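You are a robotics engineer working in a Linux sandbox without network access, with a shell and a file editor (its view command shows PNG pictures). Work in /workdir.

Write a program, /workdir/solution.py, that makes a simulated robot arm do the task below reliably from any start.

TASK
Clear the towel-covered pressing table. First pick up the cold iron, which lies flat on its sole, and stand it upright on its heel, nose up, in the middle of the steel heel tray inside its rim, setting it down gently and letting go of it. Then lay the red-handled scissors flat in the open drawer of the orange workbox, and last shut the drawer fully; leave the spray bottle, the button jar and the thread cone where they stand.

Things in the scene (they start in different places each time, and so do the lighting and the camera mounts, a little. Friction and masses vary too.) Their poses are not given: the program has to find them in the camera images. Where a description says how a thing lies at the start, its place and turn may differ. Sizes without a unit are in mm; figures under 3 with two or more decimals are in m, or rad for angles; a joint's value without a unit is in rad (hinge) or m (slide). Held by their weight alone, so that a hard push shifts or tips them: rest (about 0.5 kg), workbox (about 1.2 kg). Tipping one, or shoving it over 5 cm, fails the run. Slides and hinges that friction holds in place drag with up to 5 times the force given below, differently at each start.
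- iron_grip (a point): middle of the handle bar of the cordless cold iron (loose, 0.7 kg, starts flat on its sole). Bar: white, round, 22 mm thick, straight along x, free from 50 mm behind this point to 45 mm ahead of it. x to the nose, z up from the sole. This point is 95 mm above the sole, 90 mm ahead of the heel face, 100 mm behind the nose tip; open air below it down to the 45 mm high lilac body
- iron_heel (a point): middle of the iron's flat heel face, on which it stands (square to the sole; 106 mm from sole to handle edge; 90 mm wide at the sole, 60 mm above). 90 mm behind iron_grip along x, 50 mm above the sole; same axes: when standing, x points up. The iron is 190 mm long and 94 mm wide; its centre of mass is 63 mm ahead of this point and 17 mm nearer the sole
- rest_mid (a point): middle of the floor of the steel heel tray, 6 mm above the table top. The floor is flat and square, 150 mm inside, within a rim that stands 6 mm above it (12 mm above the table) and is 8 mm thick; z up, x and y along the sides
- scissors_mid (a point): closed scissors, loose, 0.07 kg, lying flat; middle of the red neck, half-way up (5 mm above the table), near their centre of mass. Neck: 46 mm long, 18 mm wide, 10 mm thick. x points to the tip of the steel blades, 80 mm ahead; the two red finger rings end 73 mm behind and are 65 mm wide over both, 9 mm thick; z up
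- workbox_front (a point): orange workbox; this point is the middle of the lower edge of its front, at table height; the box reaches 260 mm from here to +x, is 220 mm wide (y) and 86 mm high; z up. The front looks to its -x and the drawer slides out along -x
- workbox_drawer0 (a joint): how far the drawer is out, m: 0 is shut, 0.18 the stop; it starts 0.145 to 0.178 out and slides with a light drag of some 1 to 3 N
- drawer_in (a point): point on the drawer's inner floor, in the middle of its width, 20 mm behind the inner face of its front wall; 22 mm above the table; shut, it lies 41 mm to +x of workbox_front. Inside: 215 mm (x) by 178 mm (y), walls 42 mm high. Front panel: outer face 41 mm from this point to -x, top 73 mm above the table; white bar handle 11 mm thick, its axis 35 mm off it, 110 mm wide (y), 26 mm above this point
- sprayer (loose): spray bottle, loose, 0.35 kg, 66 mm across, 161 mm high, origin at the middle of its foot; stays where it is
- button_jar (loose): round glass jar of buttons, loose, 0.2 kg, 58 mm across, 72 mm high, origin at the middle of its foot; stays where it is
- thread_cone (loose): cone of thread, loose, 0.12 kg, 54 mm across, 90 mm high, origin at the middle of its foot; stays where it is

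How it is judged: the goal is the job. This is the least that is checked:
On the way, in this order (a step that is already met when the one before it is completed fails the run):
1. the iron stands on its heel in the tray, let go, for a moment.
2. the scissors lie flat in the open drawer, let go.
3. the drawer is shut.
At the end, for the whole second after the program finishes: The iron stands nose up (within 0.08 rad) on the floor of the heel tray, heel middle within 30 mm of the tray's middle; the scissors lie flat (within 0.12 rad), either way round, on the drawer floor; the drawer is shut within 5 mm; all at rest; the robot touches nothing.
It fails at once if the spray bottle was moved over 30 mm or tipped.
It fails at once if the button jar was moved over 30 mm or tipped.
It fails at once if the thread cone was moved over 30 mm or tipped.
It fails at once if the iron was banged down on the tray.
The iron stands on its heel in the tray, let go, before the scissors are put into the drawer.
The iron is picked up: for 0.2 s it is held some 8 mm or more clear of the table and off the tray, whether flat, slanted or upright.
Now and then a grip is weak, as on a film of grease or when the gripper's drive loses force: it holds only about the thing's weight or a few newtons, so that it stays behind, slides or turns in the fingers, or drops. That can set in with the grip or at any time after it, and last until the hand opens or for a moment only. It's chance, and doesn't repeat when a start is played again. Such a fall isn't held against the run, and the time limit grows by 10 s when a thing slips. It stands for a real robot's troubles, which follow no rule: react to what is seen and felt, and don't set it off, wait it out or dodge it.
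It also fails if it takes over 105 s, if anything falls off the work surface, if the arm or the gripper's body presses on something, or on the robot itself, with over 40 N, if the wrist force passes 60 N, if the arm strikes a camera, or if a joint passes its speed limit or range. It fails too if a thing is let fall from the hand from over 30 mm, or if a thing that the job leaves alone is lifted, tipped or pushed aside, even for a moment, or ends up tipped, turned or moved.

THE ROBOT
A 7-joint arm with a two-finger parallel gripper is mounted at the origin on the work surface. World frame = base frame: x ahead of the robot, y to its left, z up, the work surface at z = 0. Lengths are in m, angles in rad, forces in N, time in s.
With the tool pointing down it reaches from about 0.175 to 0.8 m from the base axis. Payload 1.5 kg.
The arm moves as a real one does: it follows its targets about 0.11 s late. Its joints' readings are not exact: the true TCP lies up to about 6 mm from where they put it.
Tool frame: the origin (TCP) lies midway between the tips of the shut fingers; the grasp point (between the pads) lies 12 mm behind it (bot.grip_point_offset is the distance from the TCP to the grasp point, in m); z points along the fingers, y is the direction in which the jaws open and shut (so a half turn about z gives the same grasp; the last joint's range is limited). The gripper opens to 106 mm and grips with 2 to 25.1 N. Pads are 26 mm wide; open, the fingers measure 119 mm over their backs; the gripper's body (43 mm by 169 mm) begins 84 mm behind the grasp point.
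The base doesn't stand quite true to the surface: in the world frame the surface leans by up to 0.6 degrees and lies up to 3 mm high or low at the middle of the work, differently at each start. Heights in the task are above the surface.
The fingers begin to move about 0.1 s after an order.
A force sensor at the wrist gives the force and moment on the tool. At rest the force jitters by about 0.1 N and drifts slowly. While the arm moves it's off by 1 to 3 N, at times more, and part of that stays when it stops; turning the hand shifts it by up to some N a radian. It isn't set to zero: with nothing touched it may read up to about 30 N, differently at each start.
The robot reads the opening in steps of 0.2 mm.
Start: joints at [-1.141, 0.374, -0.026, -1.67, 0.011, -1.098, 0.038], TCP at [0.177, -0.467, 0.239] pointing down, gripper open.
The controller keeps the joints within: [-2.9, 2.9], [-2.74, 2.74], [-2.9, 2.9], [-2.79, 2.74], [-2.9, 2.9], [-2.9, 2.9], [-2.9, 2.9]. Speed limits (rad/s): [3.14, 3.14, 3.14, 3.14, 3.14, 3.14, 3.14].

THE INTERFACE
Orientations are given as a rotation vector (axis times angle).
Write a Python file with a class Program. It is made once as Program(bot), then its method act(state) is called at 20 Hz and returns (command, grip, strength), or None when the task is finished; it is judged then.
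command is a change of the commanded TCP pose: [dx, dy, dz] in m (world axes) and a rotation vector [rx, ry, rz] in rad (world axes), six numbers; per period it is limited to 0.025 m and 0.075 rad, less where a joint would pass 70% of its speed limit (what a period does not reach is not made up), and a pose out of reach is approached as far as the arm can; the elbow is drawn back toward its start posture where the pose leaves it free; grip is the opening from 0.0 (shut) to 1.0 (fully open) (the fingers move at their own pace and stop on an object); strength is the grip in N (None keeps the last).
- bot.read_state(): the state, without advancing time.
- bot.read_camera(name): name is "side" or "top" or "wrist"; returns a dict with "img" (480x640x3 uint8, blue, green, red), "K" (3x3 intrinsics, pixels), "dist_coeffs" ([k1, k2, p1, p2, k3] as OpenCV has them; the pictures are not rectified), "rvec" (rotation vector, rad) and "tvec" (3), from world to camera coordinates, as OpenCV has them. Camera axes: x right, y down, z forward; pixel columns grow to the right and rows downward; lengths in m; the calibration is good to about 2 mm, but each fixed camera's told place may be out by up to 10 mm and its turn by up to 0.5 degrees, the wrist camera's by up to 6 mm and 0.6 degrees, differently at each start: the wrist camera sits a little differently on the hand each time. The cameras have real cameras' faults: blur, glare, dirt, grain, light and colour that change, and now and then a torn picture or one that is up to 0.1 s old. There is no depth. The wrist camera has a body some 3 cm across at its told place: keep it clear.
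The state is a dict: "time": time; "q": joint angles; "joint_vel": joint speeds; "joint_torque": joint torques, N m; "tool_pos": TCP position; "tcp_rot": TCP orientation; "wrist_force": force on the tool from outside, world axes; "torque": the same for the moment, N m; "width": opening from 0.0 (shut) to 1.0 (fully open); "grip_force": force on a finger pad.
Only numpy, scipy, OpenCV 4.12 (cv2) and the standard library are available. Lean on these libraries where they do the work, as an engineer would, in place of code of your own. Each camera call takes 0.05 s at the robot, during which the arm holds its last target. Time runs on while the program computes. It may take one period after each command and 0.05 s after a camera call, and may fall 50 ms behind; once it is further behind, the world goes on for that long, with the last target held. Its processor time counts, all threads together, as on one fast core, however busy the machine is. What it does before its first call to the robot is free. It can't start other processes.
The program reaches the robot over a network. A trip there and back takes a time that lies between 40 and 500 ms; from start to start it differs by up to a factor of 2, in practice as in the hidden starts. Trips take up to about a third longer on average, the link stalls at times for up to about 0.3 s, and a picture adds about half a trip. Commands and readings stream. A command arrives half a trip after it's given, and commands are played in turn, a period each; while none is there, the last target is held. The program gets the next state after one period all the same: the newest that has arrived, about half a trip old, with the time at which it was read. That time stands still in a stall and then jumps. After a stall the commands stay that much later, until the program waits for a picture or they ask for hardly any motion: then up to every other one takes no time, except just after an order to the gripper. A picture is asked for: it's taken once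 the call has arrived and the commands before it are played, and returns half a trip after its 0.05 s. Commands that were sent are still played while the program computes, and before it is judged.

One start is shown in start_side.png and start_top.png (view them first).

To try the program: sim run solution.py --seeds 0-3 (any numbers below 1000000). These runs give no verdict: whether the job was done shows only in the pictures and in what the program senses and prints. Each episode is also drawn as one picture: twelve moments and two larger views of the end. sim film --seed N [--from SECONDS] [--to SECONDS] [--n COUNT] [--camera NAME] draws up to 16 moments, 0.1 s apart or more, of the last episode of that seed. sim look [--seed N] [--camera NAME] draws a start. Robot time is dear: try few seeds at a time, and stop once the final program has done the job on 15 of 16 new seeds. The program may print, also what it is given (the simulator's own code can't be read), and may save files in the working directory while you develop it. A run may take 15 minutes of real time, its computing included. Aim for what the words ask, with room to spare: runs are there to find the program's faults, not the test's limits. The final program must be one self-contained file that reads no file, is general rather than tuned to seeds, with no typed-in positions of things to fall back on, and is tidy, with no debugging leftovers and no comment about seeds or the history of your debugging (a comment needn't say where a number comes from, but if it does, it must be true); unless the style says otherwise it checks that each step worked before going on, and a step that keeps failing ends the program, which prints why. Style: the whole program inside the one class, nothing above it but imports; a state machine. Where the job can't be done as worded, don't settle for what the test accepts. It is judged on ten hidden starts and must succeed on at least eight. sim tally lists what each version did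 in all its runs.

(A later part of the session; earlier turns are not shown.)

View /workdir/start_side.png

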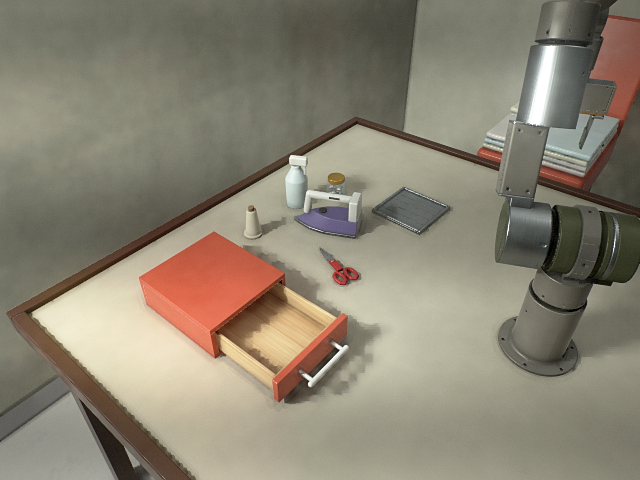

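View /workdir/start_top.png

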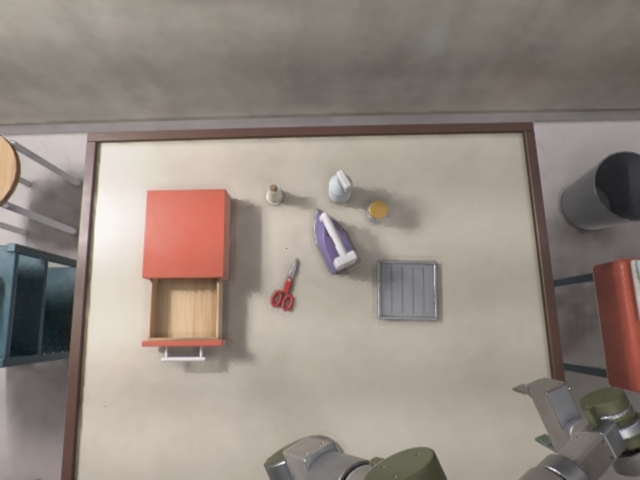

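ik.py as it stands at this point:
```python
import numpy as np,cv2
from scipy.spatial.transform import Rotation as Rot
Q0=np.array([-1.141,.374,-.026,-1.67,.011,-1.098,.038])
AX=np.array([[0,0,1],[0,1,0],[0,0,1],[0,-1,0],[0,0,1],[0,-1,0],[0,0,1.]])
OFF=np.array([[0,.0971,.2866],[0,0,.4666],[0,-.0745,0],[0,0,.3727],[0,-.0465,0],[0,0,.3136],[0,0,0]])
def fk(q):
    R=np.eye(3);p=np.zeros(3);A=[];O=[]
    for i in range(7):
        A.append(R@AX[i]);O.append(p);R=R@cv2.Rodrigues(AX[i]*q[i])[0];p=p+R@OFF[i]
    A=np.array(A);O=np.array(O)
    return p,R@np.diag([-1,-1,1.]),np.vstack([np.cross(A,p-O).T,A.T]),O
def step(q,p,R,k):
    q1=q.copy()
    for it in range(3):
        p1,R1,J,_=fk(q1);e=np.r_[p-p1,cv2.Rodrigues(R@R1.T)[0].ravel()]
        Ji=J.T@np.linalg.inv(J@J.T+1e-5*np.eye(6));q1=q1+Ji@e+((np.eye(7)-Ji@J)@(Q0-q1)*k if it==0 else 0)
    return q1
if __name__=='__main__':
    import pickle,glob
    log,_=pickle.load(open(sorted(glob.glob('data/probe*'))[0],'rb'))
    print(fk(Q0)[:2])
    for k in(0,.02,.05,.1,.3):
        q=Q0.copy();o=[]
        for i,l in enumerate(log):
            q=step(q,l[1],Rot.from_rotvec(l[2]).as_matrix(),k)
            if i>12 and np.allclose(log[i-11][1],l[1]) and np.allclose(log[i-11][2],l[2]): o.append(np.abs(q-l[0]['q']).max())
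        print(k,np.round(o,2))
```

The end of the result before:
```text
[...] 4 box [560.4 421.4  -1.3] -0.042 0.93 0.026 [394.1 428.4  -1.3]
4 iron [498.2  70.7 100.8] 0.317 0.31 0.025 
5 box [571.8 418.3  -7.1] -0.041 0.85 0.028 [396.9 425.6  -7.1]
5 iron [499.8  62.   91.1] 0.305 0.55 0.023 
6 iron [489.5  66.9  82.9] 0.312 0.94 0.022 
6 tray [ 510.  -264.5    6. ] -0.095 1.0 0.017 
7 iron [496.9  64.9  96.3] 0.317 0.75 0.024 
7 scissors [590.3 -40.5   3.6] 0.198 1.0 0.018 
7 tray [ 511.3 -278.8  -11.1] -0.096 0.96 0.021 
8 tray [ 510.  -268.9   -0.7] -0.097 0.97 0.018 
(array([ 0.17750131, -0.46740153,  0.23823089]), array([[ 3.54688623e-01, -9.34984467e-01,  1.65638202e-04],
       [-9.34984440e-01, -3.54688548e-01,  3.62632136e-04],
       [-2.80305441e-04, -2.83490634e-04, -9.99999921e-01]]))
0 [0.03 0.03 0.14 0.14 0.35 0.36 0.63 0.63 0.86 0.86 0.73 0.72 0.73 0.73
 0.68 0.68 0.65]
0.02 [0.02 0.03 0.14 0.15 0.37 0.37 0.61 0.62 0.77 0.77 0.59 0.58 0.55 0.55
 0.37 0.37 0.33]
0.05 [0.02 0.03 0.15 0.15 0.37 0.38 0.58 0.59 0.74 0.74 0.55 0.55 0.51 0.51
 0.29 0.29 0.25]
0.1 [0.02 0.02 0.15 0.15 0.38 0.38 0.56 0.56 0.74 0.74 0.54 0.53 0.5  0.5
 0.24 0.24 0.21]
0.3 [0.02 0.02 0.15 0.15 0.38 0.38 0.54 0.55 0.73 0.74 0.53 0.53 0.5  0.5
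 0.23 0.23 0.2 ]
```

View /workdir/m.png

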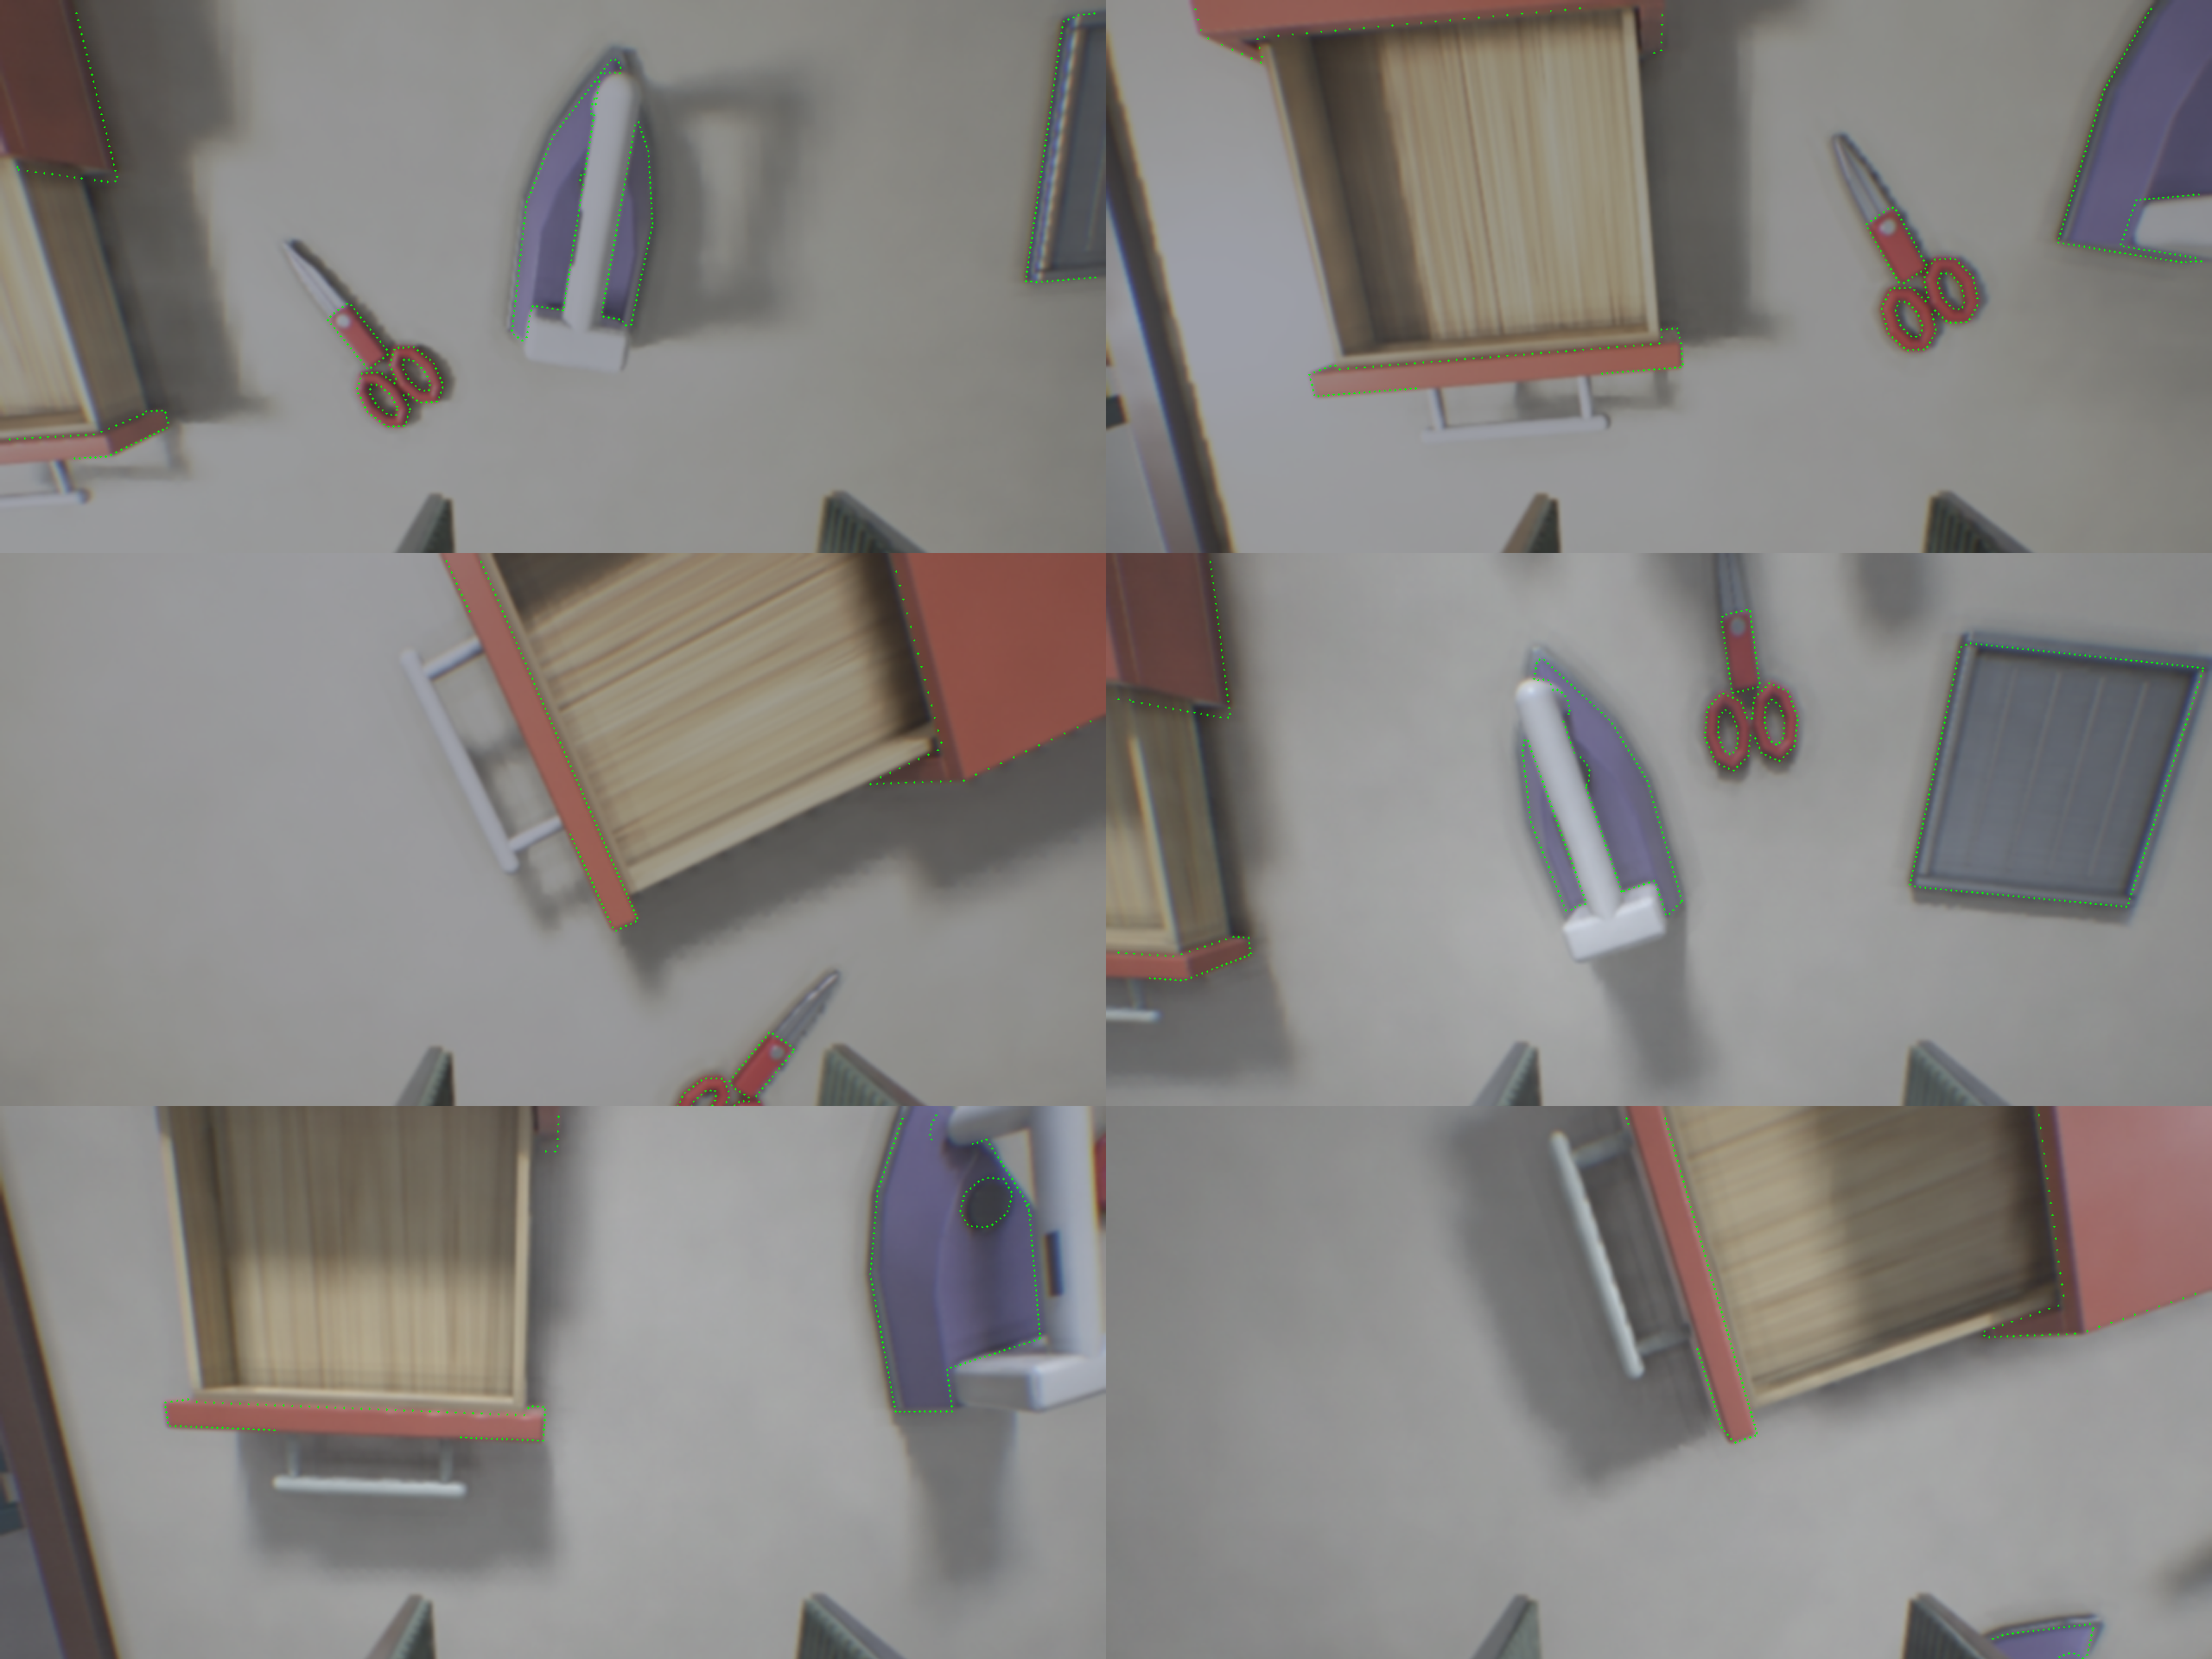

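```bash
cd /workdir; cat > ik2.py <<'E'
from ik import *
import pickle,glob
np.set_printoptions(precision=3,suppress=True,linewidth=150)
log,_=pickle.load(open(sorted(glob.glob('data/probe*'))[0],'rb'))
X=[];Y=[]
for i in range(5,len(log)-3,3):
    q=log[i][0]['q'];dt=log[i+3][0]['time']-log[i][0]['time']
    if not .1<dt<.2: continue
    q2=log[i+3][0]['q'];J=fk((q+q2)/2)[2];n=np.linalg.svd(J)[2][-1];n*=np.sign(n[2])
    X.append(n*(Q0-q));Y.append(n@(q2-q)/dt*.05)
    if i%12==5: print(i,q,n,round(Y[-1],4),round(X[-1].sum(),3))
X=np.array(X);Y=np.array(Y);k=np.linalg.lstsq(X,Y,rcond=None)[0];print(k,np.std(Y),np.std(X@k-Y))
E
python3 ik2.py
```

```text
5 [-1.14   0.372 -0.025 -1.677  0.012 -1.1    0.035] [-0.53  -0.164  0.713 -0.183 -0.284  0.024  0.264] -0.0003 -0.001
17 [-1.032  0.256  0.062 -1.661 -0.015 -1.223 -0.126] [-0.583 -0.152  0.732 -0.178 -0.184  0.014  0.19 ] -0.0024 0.01
29 [-1.003  0.254  0.047 -1.649 -0.013 -1.239 -0.152] [-0.581 -0.155  0.732 -0.178 -0.187  0.014  0.191] -0.0009 0.045
41 [-0.935  0.257  0.085 -1.679 -0.022 -1.206 -0.249] [-0.582 -0.147  0.731 -0.179 -0.186  0.014  0.196] -0.0032 0.072
53 [-0.794  0.298  0.179 -1.705 -0.056 -1.144 -0.466] [-0.568 -0.131  0.729 -0.184 -0.211  0.012  0.226] -0.0053 0.131
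65 [-0.731  0.324  0.172 -1.692 -0.061 -1.131 -0.541] [-0.558 -0.132  0.726 -0.185 -0.231  0.013  0.238] -0.005 0.196
77 [-0.681  0.318  0.133 -1.698 -0.046 -1.129 -0.532] [-0.565 -0.139  0.726 -0.183 -0.221  0.014  0.229] -0.0042 0.25
89 [-0.455  0.204  0.13  -1.817 -0.03  -1.12  -0.313] [-0.617 -0.142  0.727 -0.172 -0.131  0.011  0.157] -0.0055 0.311
101 [-0.185  0.132  0.176 -1.865 -0.026 -1.142 -0.   ] [-0.641 -0.14   0.724 -0.165 -0.076  0.01   0.112] -0.0069 0.402
113 [-0.083  0.138  0.15  -1.852 -0.023 -1.153  0.077] [-0.637 -0.143  0.724 -0.166 -0.087  0.01   0.118] -0.0061 0.476
125 [-0.014  0.143  0.112 -1.851 -0.017 -1.149  0.106] [-0.637 -0.145  0.723 -0.166 -0.093  0.009  0.12 ] -0.0056 0.545
137 [ 0.226  0.134  0.167 -1.892 -0.023 -1.115  0.404] [-0.638 -0.139  0.724 -0.166 -0.085  0.011  0.121] -0.0068 0.615
149 [ 0.488  0.212  0.229 -1.84  -0.052 -1.098  0.737] [-0.606 -0.128  0.73  -0.175 -0.144  0.011  0.181] -0.0073 0.614
161 [ 0.581  0.25   0.197 -1.797 -0.055 -1.1    0.799] [-0.592 -0.132  0.728 -0.178 -0.173  0.012  0.2  ] -0.0063 0.656
173 [ 0.62   0.26   0.15  -1.787 -0.043 -1.099  0.745] [-0.587 -0.138  0.726 -0.179 -0.186  0.013  0.207] -0.0051 0.713
185 [ 0.619  0.267  0.153 -1.799 -0.045 -1.077  0.419] [-0.584 -0.136  0.724 -0.18  -0.194  0.013  0.214] -0.0055 0.768
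197 [ 0.6    0.276  0.176 -1.824 -0.054 -1.045 -0.06 ] [-0.581 -0.131  0.723 -0.18  -0.201  0.012  0.223] -0.0061 0.834
209 [ 0.602  0.286  0.174 -1.835 -0.057 -1.024 -0.376] [-0.577 -0.132  0.72  -0.181 -0.211  0.013  0.232] -0.0059 0.901
221 [ 0.646  0.297  0.118 -1.825 -0.04  -1.022 -0.418] [-0.571 -0.14   0.717 -0.181 -0.226  0.015  0.239] -0.0007 0.974
233 [ 0.631  0.316  0.072 -1.79  -0.017 -1.086 -0.4  ] [-0.559 -0.15   0.719 -0.181 -0.235  0.018  0.245] -0.0028 0.99
245 [ 0.489  0.405 -0.023 -1.661  0.031 -1.314 -0.3  ] [-0.517 -0.172  0.726 -0.182 -0.26   0.026  0.274] 0.0007 0.951
257 [ 0.272  0.553 -0.089 -1.469  0.056 -1.576 -0.156] [-0.452 -0.192  0.734 -0.183 -0.293  0.033  0.317] 0.0041 0.846
269 [ 0.101  0.666 -0.093 -1.311  0.056 -1.755 -0.025] [-0.412 -0.194  0.741 -0.186 -0.308  0.034  0.337] 0.0056 0.742
293 [ 0.081  0.646  0.011 -1.339 -0.067 -1.753 -0.096] [-0.439 -0.167  0.744 -0.191 -0.28  -0.012  0.332] 0.001 0.633
305 [ 0.142  0.611  0.048 -1.412 -0.201 -1.695 -0.275] [-0.456 -0.159  0.742 -0.19  -0.269 -0.046  0.323] -0.0014 0.635
317 [ 0.15   0.613  0.034 -1.41  -0.197 -1.691 -0.28 ] [-0.456 -0.163  0.741 -0.19  -0.274 -0.044  0.323] -0.0012 0.651
329 [ 0.127  0.518 -0.039 -1.515 -0.18  -1.51  -0.246] [-0.485 -0.179  0.729 -0.184 -0.28  -0.035  0.295] -0.0 0.694
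341 [ 0.078  0.347 -0.166 -1.726 -0.156 -1.129 -0.173] [-0.536 -0.192  0.704 -0.172 -0.289 -0.021  0.26 ] 0.0011 0.742
353 [-0.001  0.206 -0.299 -1.972 -0.112 -0.617 -0.106] [-0.558 -0.184  0.643 -0.161 -0.358  0.004  0.296] 0.0019 0.728
365 [-0.294  0.143 -0.193 -2.171  0.161 -0.137 -0.291] [-0.36  -0.092  0.411 -0.155 -0.578  0.081  0.572] 0.0171 0.472
377 [-1.049  0.035  0.544 -2.425  0.043  0.167 -0.093] [-0.611 -0.12   0.703 -0.112  0.271 -0.004 -0.178] -0.0157 -0.497
[-0.001  0.172  0.018 -0.091  0.105 -0.145  0.009] 0.008492431398212442 0.005578312551753775
```

```bash
cd /workdir; sed -i 's/@(Q0-q1)\*k/@((Q0-q1)*[0,0,1,0,0,0,0])*k/' ik.py; python3 ik.py | tail -10; cat > ik3.py <<'E'
from ik import *
np.set_printoptions(precision=2,suppress=True,linewidth=170)
def hand(p,yaw,tilt):
    R=Rot.from_euler('ZY',(yaw,tilt)).as_matrix()@np.diag([1,-1,-1.]);return np.array(p)+R[:,2]*.02,R
def go(q,a,b,n):
    v=0;Q=[]
    for u in np.linspace(0,1,n):
        u=u*u*(3-2*u);x=np.array(a)*(1-u)+np.array(b)*u;q2=step(q,*hand(x[:3],x[3],x[4]),.05);v=max(v,np.abs(q2-q).max()*20);q=q2;Q.append(q)
    return q,v,np.array(Q)
for a in(.35,.55):
  for t in[(.42,-.24),(.44,-.4),(.5,-.25),(.5,-.45),(.58,-.3),(.66,-.21),(.63,-.42)]:
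    for h in(.35,0,-.4,-.8,-1.2,-1.57,-1.9):
        s=[.177,-.467,.258,-1.207,0];m=[.53,0,.13,0,a];q,_,_=go(Q0,s,m,60)
        g=[t[0]-.045*np.cos(h),t[1]-.045*np.sin(h),.14,h,a];q,v0,Q1=go(q,m,g,60)
        e=[g[0],g[1],.09,h,a-1.571];q,v,Q=go(q,g,e,70)
        r=[g[0]-.05*np.cos(h),g[1]-.05*np.sin(h),.11,h,a-1.571];q2,v2,_=go(q,e,r,20)
        O=fk(q2)[3];print(a,t,h,'v %.1f %.1f %.1f'%(v0,v,v2),q2,'wr %.2f'%np.hypot(*O[6,:2]) if 0 else 'wr %.2f'%np.hypot(*O[5,:2]))
E
python3 ik3.py
```

```text
0 [0.03 0.03 0.14 0.14 0.35 0.36 0.63 0.63 0.86 0.86 0.73 0.72 0.73 0.73
 0.68 0.68 0.65]
0.02 [0.01 0.01 0.04 0.04 0.1  0.11 0.16 0.16 0.16 0.16 0.03 0.03 0.01 0.01
 0.06 0.06 0.07]
0.05 [0.02 0.02 0.05 0.05 0.05 0.05 0.06 0.06 0.05 0.05 0.03 0.04 0.06 0.06
 0.14 0.15 0.12]
0.1 [0.04 0.04 0.13 0.13 0.12 0.12 0.15 0.15 0.12 0.12 0.01 0.01 0.05 0.05
 0.32 0.33 0.3 ]
0.3 [0.08 0.08 0.19 0.19 0.17 0.16 0.21 0.21 0.16 0.16 0.03 0.03 0.07 0.07
 0.49 0.49 0.46]
0.35 (0.42, -0.24) 0.35 v 0.4 1.7 0.2 [-1.54  0.85  0.17 -2.14  1.28 -1.13 -2.94] wr 0.37
0.35 (0.42, -0.24) 0 v 0.2 5.7 0.4 [-2.29  1.19  1.52 -2.84  0.11  0.5  -1.41] wr 0.24
0.35 (0.42, -0.24) -0.4 v 0.2 1.6 0.5 [-0.79  1.36  0.09 -2.95 -0.43  2.29 -0.51] wr 0.12
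0.35 (0.42, -0.24) -0.8 v 0.2 1.2 0.3 [ 0.29  1.18 -0.1  -2.65  0.89  1.54  0.62] wr 0.16
0.35 (0.42, -0.24) -1.2 v 0.2 1.0 0.3 [ 1.11  1.69 -1.03 -2.2   0.49  0.    1.51] wr 0.30
0.35 (0.42, -0.24) -1.57 v 0.3 0.8 0.3 [ 0.9   1.39 -0.87 -1.95 -0.41 -0.59  2.36] wr 0.44
0.35 (0.42, -0.24) -1.9 v 0.4 0.8 0.3 [ 0.5   1.13 -0.43 -1.71 -0.67 -1.18  2.6 ] wr 0.55
0.35 (0.44, -0.4) 0.35 v 0.5 1.0 0.2 [-1.56  0.93  0.23 -1.7   1.11 -1.22 -2.55] wr 0.54
0.35 (0.44, -0.4) 0 v 0.4 1.6 0.3 [-1.73  0.86  0.37 -2.09  1.5  -0.94 -2.89] wr 0.41
0.35 (0.44, -0.4) -0.4 v 0.3 2.2 0.3 [-1.54  0.87  0.49 -2.66 -0.56  1.24 -0.51] wr 0.27
0.35 (0.44, -0.4) -0.8 v 0.3 1.3 0.2 [-0.54  0.98  0.01 -2.58  0.25  1.63  0.1 ] wr 0.23
0.35 (0.44, -0.4) -1.2 v 0.3 1.0 0.2 [ 0.37  1.24 -0.68 -2.17  0.95  0.71  0.52] wr 0.31
0.35 (0.44, -0.4) -1.57 v 0.3 0.8 0.2 [ 0.6   1.65 -1.11 -1.89 -0.02 -0.21  1.9 ] wr 0.44
0.35 (0.44, -0.4) -1.9 v 0.4 0.7 0.3 [ 0.31  1.26 -0.64 -1.64 -0.71 -0.9   2.45] wr 0.56
0.35 (0.5, -0.25) 0.35 v 0.4 1.5 0.3 [-1.44  0.85  0.27 -2.07  1.39 -1.04 -2.86] wr 0.41
0.35 (0.5, -0.25) 0 v 0.2 2.7 0.4 [-1.78  0.95  1.01 -2.73 -0.49  0.83 -0.82] wr 0.28
0.35 (0.5, -0.25) -0.4 v 0.2 1.4 0.3 [-0.54  1.04  0.1  -2.73 -0.06  1.84 -0.13] wr 0.19
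0.35 (0.5, -0.25) -0.8 v 0.2 1.1 0.2 [ 0.35  1.06 -0.29 -2.42  0.81  1.21  0.43] wr 0.24
0.35 (0.5, -0.25) -1.2 v 0.2 0.8 0.2 [ 0.98  1.69 -1.1  -2.03  0.27 -0.06  1.65] wr 0.38
0.35 (0.5, -0.25) -1.57 v 0.4 0.7 0.3 [ 0.72  1.31 -0.76 -1.77 -0.62 -0.75  2.44] wr 0.51
0.35 (0.5, -0.25) -1.9 v 0.5 0.7 0.2 [ 0.37  1.17 -0.35 -1.46 -0.73 -1.32  2.51] wr 0.63
0.35 (0.5, -0.45) 0.35 v 0.5 0.8 0.2 [-1.47  0.99  0.24 -1.5   1.12 -1.22 -2.41] wr 0.60
0.35 (0.5, -0.45) 0 v 0.4 1.4 0.3 [-1.69  0.89  0.48 -1.94  1.49 -0.83 -2.74] wr 0.47
0.35 (0.5, -0.45) -0.4 v 0.3 1.8 0.3 [-1.49  0.84  0.58 -2.48 -0.48  1.06 -0.44] wr 0.34
0.35 (0.5, -0.45) -0.8 v 0.3 1.3 0.2 [-0.56  0.9  -0.02 -2.38  0.21  1.35  0.05] wr 0.30
0.35 (0.5, -0.45) -1.2 v 0.3 1.0 0.2 [ 0.33  1.34 -0.83 -1.98  0.86  0.53  0.57] wr 0.38
0.35 (0.5, -0.45) -1.57 v 0.3 0.7 0.2 [ 0.45  1.62 -1.11 -1.72 -0.19 -0.25  1.99] wr 0.51
0.35 (0.5, -0.45) -1.9 v 0.5 0.7 0.2 [ 0.14  1.26 -0.55 -1.44 -0.81 -1.01  2.4 ] wr 0.63
0.35 (0.58, -0.3) 0.35 v 0.4 1.2 0.3 [-1.36  0.89  0.35 -1.86  1.38 -0.98 -2.66] wr 0.49
0.35 (0.58, -0.3) 0 v 0.2 2.0 0.3 [-1.79  1.03  1.21 -2.51 -0.27  0.59 -0.94] wr 0.37
0.35 (0.58, -0.3) -0.4 v 0.2 1.3 0.2 [-0.59  0.88  0.12 -2.5  -0.08  1.44 -0.12] wr 0.28
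0.35 (0.58, -0.3) -0.8 v 0.2 1.1 0.2 [ 0.23  1.02 -0.37 -2.21  0.7   1.05  0.29] wr 0.32
0.35 (0.58, -0.3) -1.2 v 0.3 0.8 0.2 [ 0.77  1.7  -1.16 -1.84  0.18 -0.05  1.65] wr 0.45
0.35 (0.58, -0.3) -1.57 v 0.4 0.7 0.2 [ 0.51  1.29 -0.68 -1.57 -0.76 -0.83  2.41] wr 0.58
0.35 (0.58, -0.3) -1.9 v 0.5 0.6 0.2 [ 0.22  1.26 -0.31 -1.19 -0.8  -1.4   2.38] wr 0.70
0.35 (0.66, -0.21) 0.35 v 0.3 1.4 0.2 [-1.72  1.21  1.3  -2.11  1.06 -0.08 -2.46] wr 0.46
0.35 (0.66, -0.21) 0 v 0.3 1.6 0.3 [-0.98  0.83  0.51 -2.43 -0.45  1.08 -0.38] wr 0.36
0.35 (0.66, -0.21) -0.4 v 0.3 1.2 0.2 [-0.09  0.9  -0.06 -2.31  0.25  1.28  0.06] wr 0.33
0.35 (0.66, -0.21) -0.8 v 0.3 1.0 0.2 [ 0.78  1.47 -0.96 -1.9   0.78  0.39  0.75] wr 0.41
0.35 (0.66, -0.21) -1.2 v 0.4 0.7 0.2 [ 0.8   1.53 -1.03 -1.64 -0.44 -0.38  2.17] wr 0.54
0.35 (0.66, -0.21) -1.57 v 0.5 0.6 0.2 [ 0.44  1.26 -0.4  -1.27 -0.85 -1.21  2.36] wr 0.68
0.35 (0.66, -0.21) -1.9 v 0.6 0.5 0.2 [ 0.24  1.42 -0.2  -0.71 -0.82 -1.72  2.23] wr 0.79
0.35 (0.63, -0.42) 0.35 v 0.5 0.9 0.2 [-1.28  1.01  0.27 -1.44  1.23 -1.08 -2.34] wr 0.62
0.35 (0.63, -0.42) 0 v 0.6 1.3 0.2 [-1.92  1.25  1.37 -2.04  0.78  0.07 -2.13] wr 0.49
0.35 (0.63, -0.42) -0.4 v 0.6 1.2 0.2 [-0.96  0.84  0.33 -2.26 -0.25  1.08 -0.23] wr 0.40
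0.35 (0.63, -0.42) -0.8 v 0.6 1.2 0.2 [-0.17  0.96 -0.23 -2.04  0.46  1.    0.11] wr 0.40
0.35 (0.63, -0.42) -1.2 v 0.5 0.9 0.2 [ 0.47  1.69 -1.19 -1.67  0.32  0.05  1.4 ] wr 0.50
0.35 (0.63, -0.42) -1.57 v 0.5 0.7 0.2 [ 0.29  1.36 -0.74 -1.4  -0.8  -0.73  2.32] wr 0.63
0.35 (0.63, -0.42) -1.9 v 0.6 0.5 0.2 [ 0.03  1.35 -0.31 -0.95 -0.88 -1.38  2.22] wr 0.75
0.55 (0.42, -0.24) 0.35 v 0.3 1.6 0.2 [-1.49  0.7   0.2  -2.18  1.24 -0.95 -2.79] wr 0.37
0.55 (0.42, -0.24) 0 v 0.2 3.6 0.4 [-2.15  0.86  1.55 -2.85  0.17  0.52 -1.15] wr 0.25
0.55 (0.42, -0.24) -0.4 v 0.2 1.4 0.3 [-0.74  0.94  0.15 -2.92 -0.15  1.7  -0.26] wr 0.15
0.55 (0.42, -0.24) -0.8 v 0.2 1.1 0.2 [ 0.24  0.9  -0.17 -2.65  0.72  1.2   0.43] wr 0.18
0.55 (0.42, -0.24) -1.2 v 0.3 0.9 0.3 [ 0.99  1.41 -0.98 -2.23  0.45  0.05  1.33] wr 0.31
0.55 (0.42, -0.24) -1.57 v 0.3 0.8 0.2 [ 0.85  1.26 -0.87 -1.98 -0.28 -0.5   2.15] wr 0.43
0.55 (0.42, -0.24) -1.9 v 0.4 0.8 0.3 [ 0.5   1.05 -0.49 -1.74 -0.54 -1.02  2.46] wr 0.54
0.55 (0.44, -0.4) 0.35 v 0.4 0.9 0.2 [-1.51  0.82  0.24 -1.73  1.01 -1.07 -2.42] wr 0.53
0.55 (0.44, -0.4) 0 v 0.3 1.4 0.4 [-1.72  0.72  0.46 -2.11  1.42 -0.71 -2.68] wr 0.41
0.55 (0.44, -0.4) -0.4 v 0.3 2.0 0.3 [-1.53  0.66  0.6  -2.64 -0.38  0.91 -0.42] wr 0.29
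0.55 (0.44, -0.4) -0.8 v 0.3 1.2 0.2 [-0.56  0.74  0.   -2.55  0.22  1.17  0.04] wr 0.25
0.55 (0.44, -0.4) -1.2 v 0.4 1.0 0.2 [ 0.34  1.1  -0.73 -2.17  0.74  0.49  0.53] wr 0.32
0.55 (0.44, -0.4) -1.57 v 0.4 0.7 0.2 [ 0.52  1.41 -1.03 -1.9   0.   -0.2   1.71] wr 0.44
0.55 (0.44, -0.4) -1.9 v 0.4 0.7 0.2 [ 0.28  1.17 -0.67 -1.66 -0.55 -0.78  2.26] wr 0.56
0.55 (0.5, -0.25) 0.35 v 0.3 1.4 0.3 [-1.4   0.72  0.32 -2.1   1.32 -0.85 -2.68] wr 0.41
0.55 (0.5, -0.25) 0 v 0.2 2.4 0.5 [-1.73  0.74  1.11 -2.71 -0.25  0.65 -0.74] wr 0.29
0.55 (0.5, -0.25) -0.4 v 0.2 1.3 0.2 [-0.54  0.75  0.11 -2.7  -0.01  1.32 -0.09] wr 0.22
0.55 (0.5, -0.25) -0.8 v 0.2 1.1 0.2 [ 0.33  0.87 -0.36 -2.4   0.7   0.89  0.31] wr 0.26
0.55 (0.5, -0.25) -1.2 v 0.2 0.8 0.2 [ 0.88  1.43 -1.03 -2.04  0.25 -0.04  1.47] wr 0.38
0.55 (0.5, -0.25) -1.57 v 0.3 0.7 0.2 [ 0.69  1.2  -0.77 -1.78 -0.47 -0.64  2.22] wr 0.51
0.55 (0.5, -0.25) -1.9 v 0.4 0.7 0.2 [ 0.37  1.09 -0.4  -1.5  -0.6  -1.17  2.4 ] wr 0.62
0.55 (0.5, -0.45) 0.35 v 0.5 0.8 0.2 [-1.42  0.89  0.24 -1.53  0.99 -1.08 -2.27] wr 0.59
0.55 (0.5, -0.45) 0 v 0.3 1.2 0.3 [-1.62  0.77  0.48 -1.94  1.36 -0.66 -2.5 ] wr 0.48
0.55 (0.5, -0.45) -0.4 v 0.4 1.7 0.3 [-1.54  0.69  0.72 -2.45 -0.27  0.72 -0.45] wr 0.36
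0.55 (0.5, -0.45) -0.8 v 0.4 1.2 0.2 [-0.58  0.73 -0.01 -2.34  0.21  0.95 -0.01] wr 0.33
0.55 (0.5, -0.45) -1.2 v 0.4 1.0 0.2 [ 0.27  1.19 -0.82 -1.97  0.62  0.35  0.62] wr 0.40
0.55 (0.5, -0.45) -1.57 v 0.4 0.8 0.2 [ 0.37  1.4  -1.   -1.72 -0.15 -0.26  1.78] wr 0.51
0.55 (0.5, -0.45) -1.9 v 0.4 0.6 0.2 [ 0.12  1.18 -0.57 -1.45 -0.64 -0.89  2.21] wr 0.62
0.55 (0.58, -0.3) 0.35 v 0.4 1.1 0.3 [-1.3   0.78  0.36 -1.87  1.25 -0.8  -2.46] wr 0.49
0.55 (0.58, -0.3) 0 v 0.2 1.7 0.3 [-1.74  0.85  1.26 -2.46  0.06  0.41 -1.02] wr 0.38
0.55 (0.58, -0.3) -0.4 v 0.3 1.2 0.2 [-0.61  0.69  0.16 -2.45 -0.03  1.01 -0.12] wr 0.31
0.55 (0.58, -0.3) -0.8 v 0.2 1.1 0.2 [ 0.22  0.89 -0.43 -2.17  0.61  0.72  0.23] wr 0.34
0.55 (0.58, -0.3) -1.2 v 0.3 0.8 0.2 [ 0.69  1.43 -1.05 -1.85  0.13 -0.07  1.48] wr 0.46
0.55 (0.58, -0.3) -1.57 v 0.4 0.7 0.2 [ 0.48  1.2  -0.69 -1.58 -0.58 -0.72  2.19] wr 0.58
0.55 (0.58, -0.3) -1.9 v 0.5 0.6 0.2 [ 0.22  1.18 -0.34 -1.22 -0.65 -1.27  2.28] wr 0.69
0.55 (0.66, -0.21) 0.35 v 0.3 1.2 0.3 [-1.49  0.88  0.99 -2.05  1.26 -0.25 -2.43] wr 0.47
0.55 (0.66, -0.21) 0 v 0.3 1.5 0.3 [-1.03  0.69  0.66 -2.4  -0.25  0.72 -0.41] wr 0.38
0.55 (0.66, -0.21) -0.4 v 0.4 1.2 0.2 [-0.11  0.74 -0.05 -2.27  0.25  0.89  0.  ] wr 0.35
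0.55 (0.66, -0.21) -0.8 v 0.3 1.0 0.2 [ 0.7   1.26 -0.89 -1.91  0.54  0.27  0.76] wr 0.42
0.55 (0.66, -0.21) -1.2 v 0.4 0.7 0.1 [ 0.73  1.35 -0.93 -1.64 -0.34 -0.37  1.93] wr 0.55
0.55 (0.66, -0.21) -1.57 v 0.5 0.6 0.2 [ 0.43  1.18 -0.43 -1.29 -0.69 -1.08  2.22] wr 0.67
0.55 (0.66, -0.21) -1.9 v 0.6 0.5 0.2 [ 0.23  1.32 -0.22 -0.8  -0.66 -1.58  2.21] wr 0.78
0.55 (0.63, -0.42) 0.35 v 0.6 0.8 0.2 [-1.21  0.92  0.25 -1.44  1.08 -0.96 -2.16] wr 0.62
0.55 (0.63, -0.42) 0 v 5.2 2.3 0.3 [-1.6   0.86  0.9  -2.14 -0.89  0.3  -0.17] wr 0.51
0.55 (0.63, -0.42) -0.4 v 39.2 14.9 0.2 [-0.53  0.83 -0.22 -2.11 -0.42  0.88  0.27] wr 0.42
0.55 (0.63, -0.42) -0.8 v 12.2 25.0 0.2 [-0.16  2.4   0.28  1.99 -0.46 -1.66  0.02] wr 0.43
0.55 (0.63, -0.42) -1.2 v 5.3 1.9 0.2 [-0.19  2.4  -0.02  1.75 -0.82 -1.73  0.55] wr 0.51
0.55 (0.63, -0.42) -1.57 v 0.5 0.7 0.2 [ 0.24  1.26 -0.71 -1.39 -0.6  -0.65  2.06] wr 0.63
0.55 (0.63, -0.42) -1.9 v 0.6 0.5 0.2 [ 0.01  1.27 -0.34 -0.97 -0.71 -1.26  2.12] wr 0.75
```

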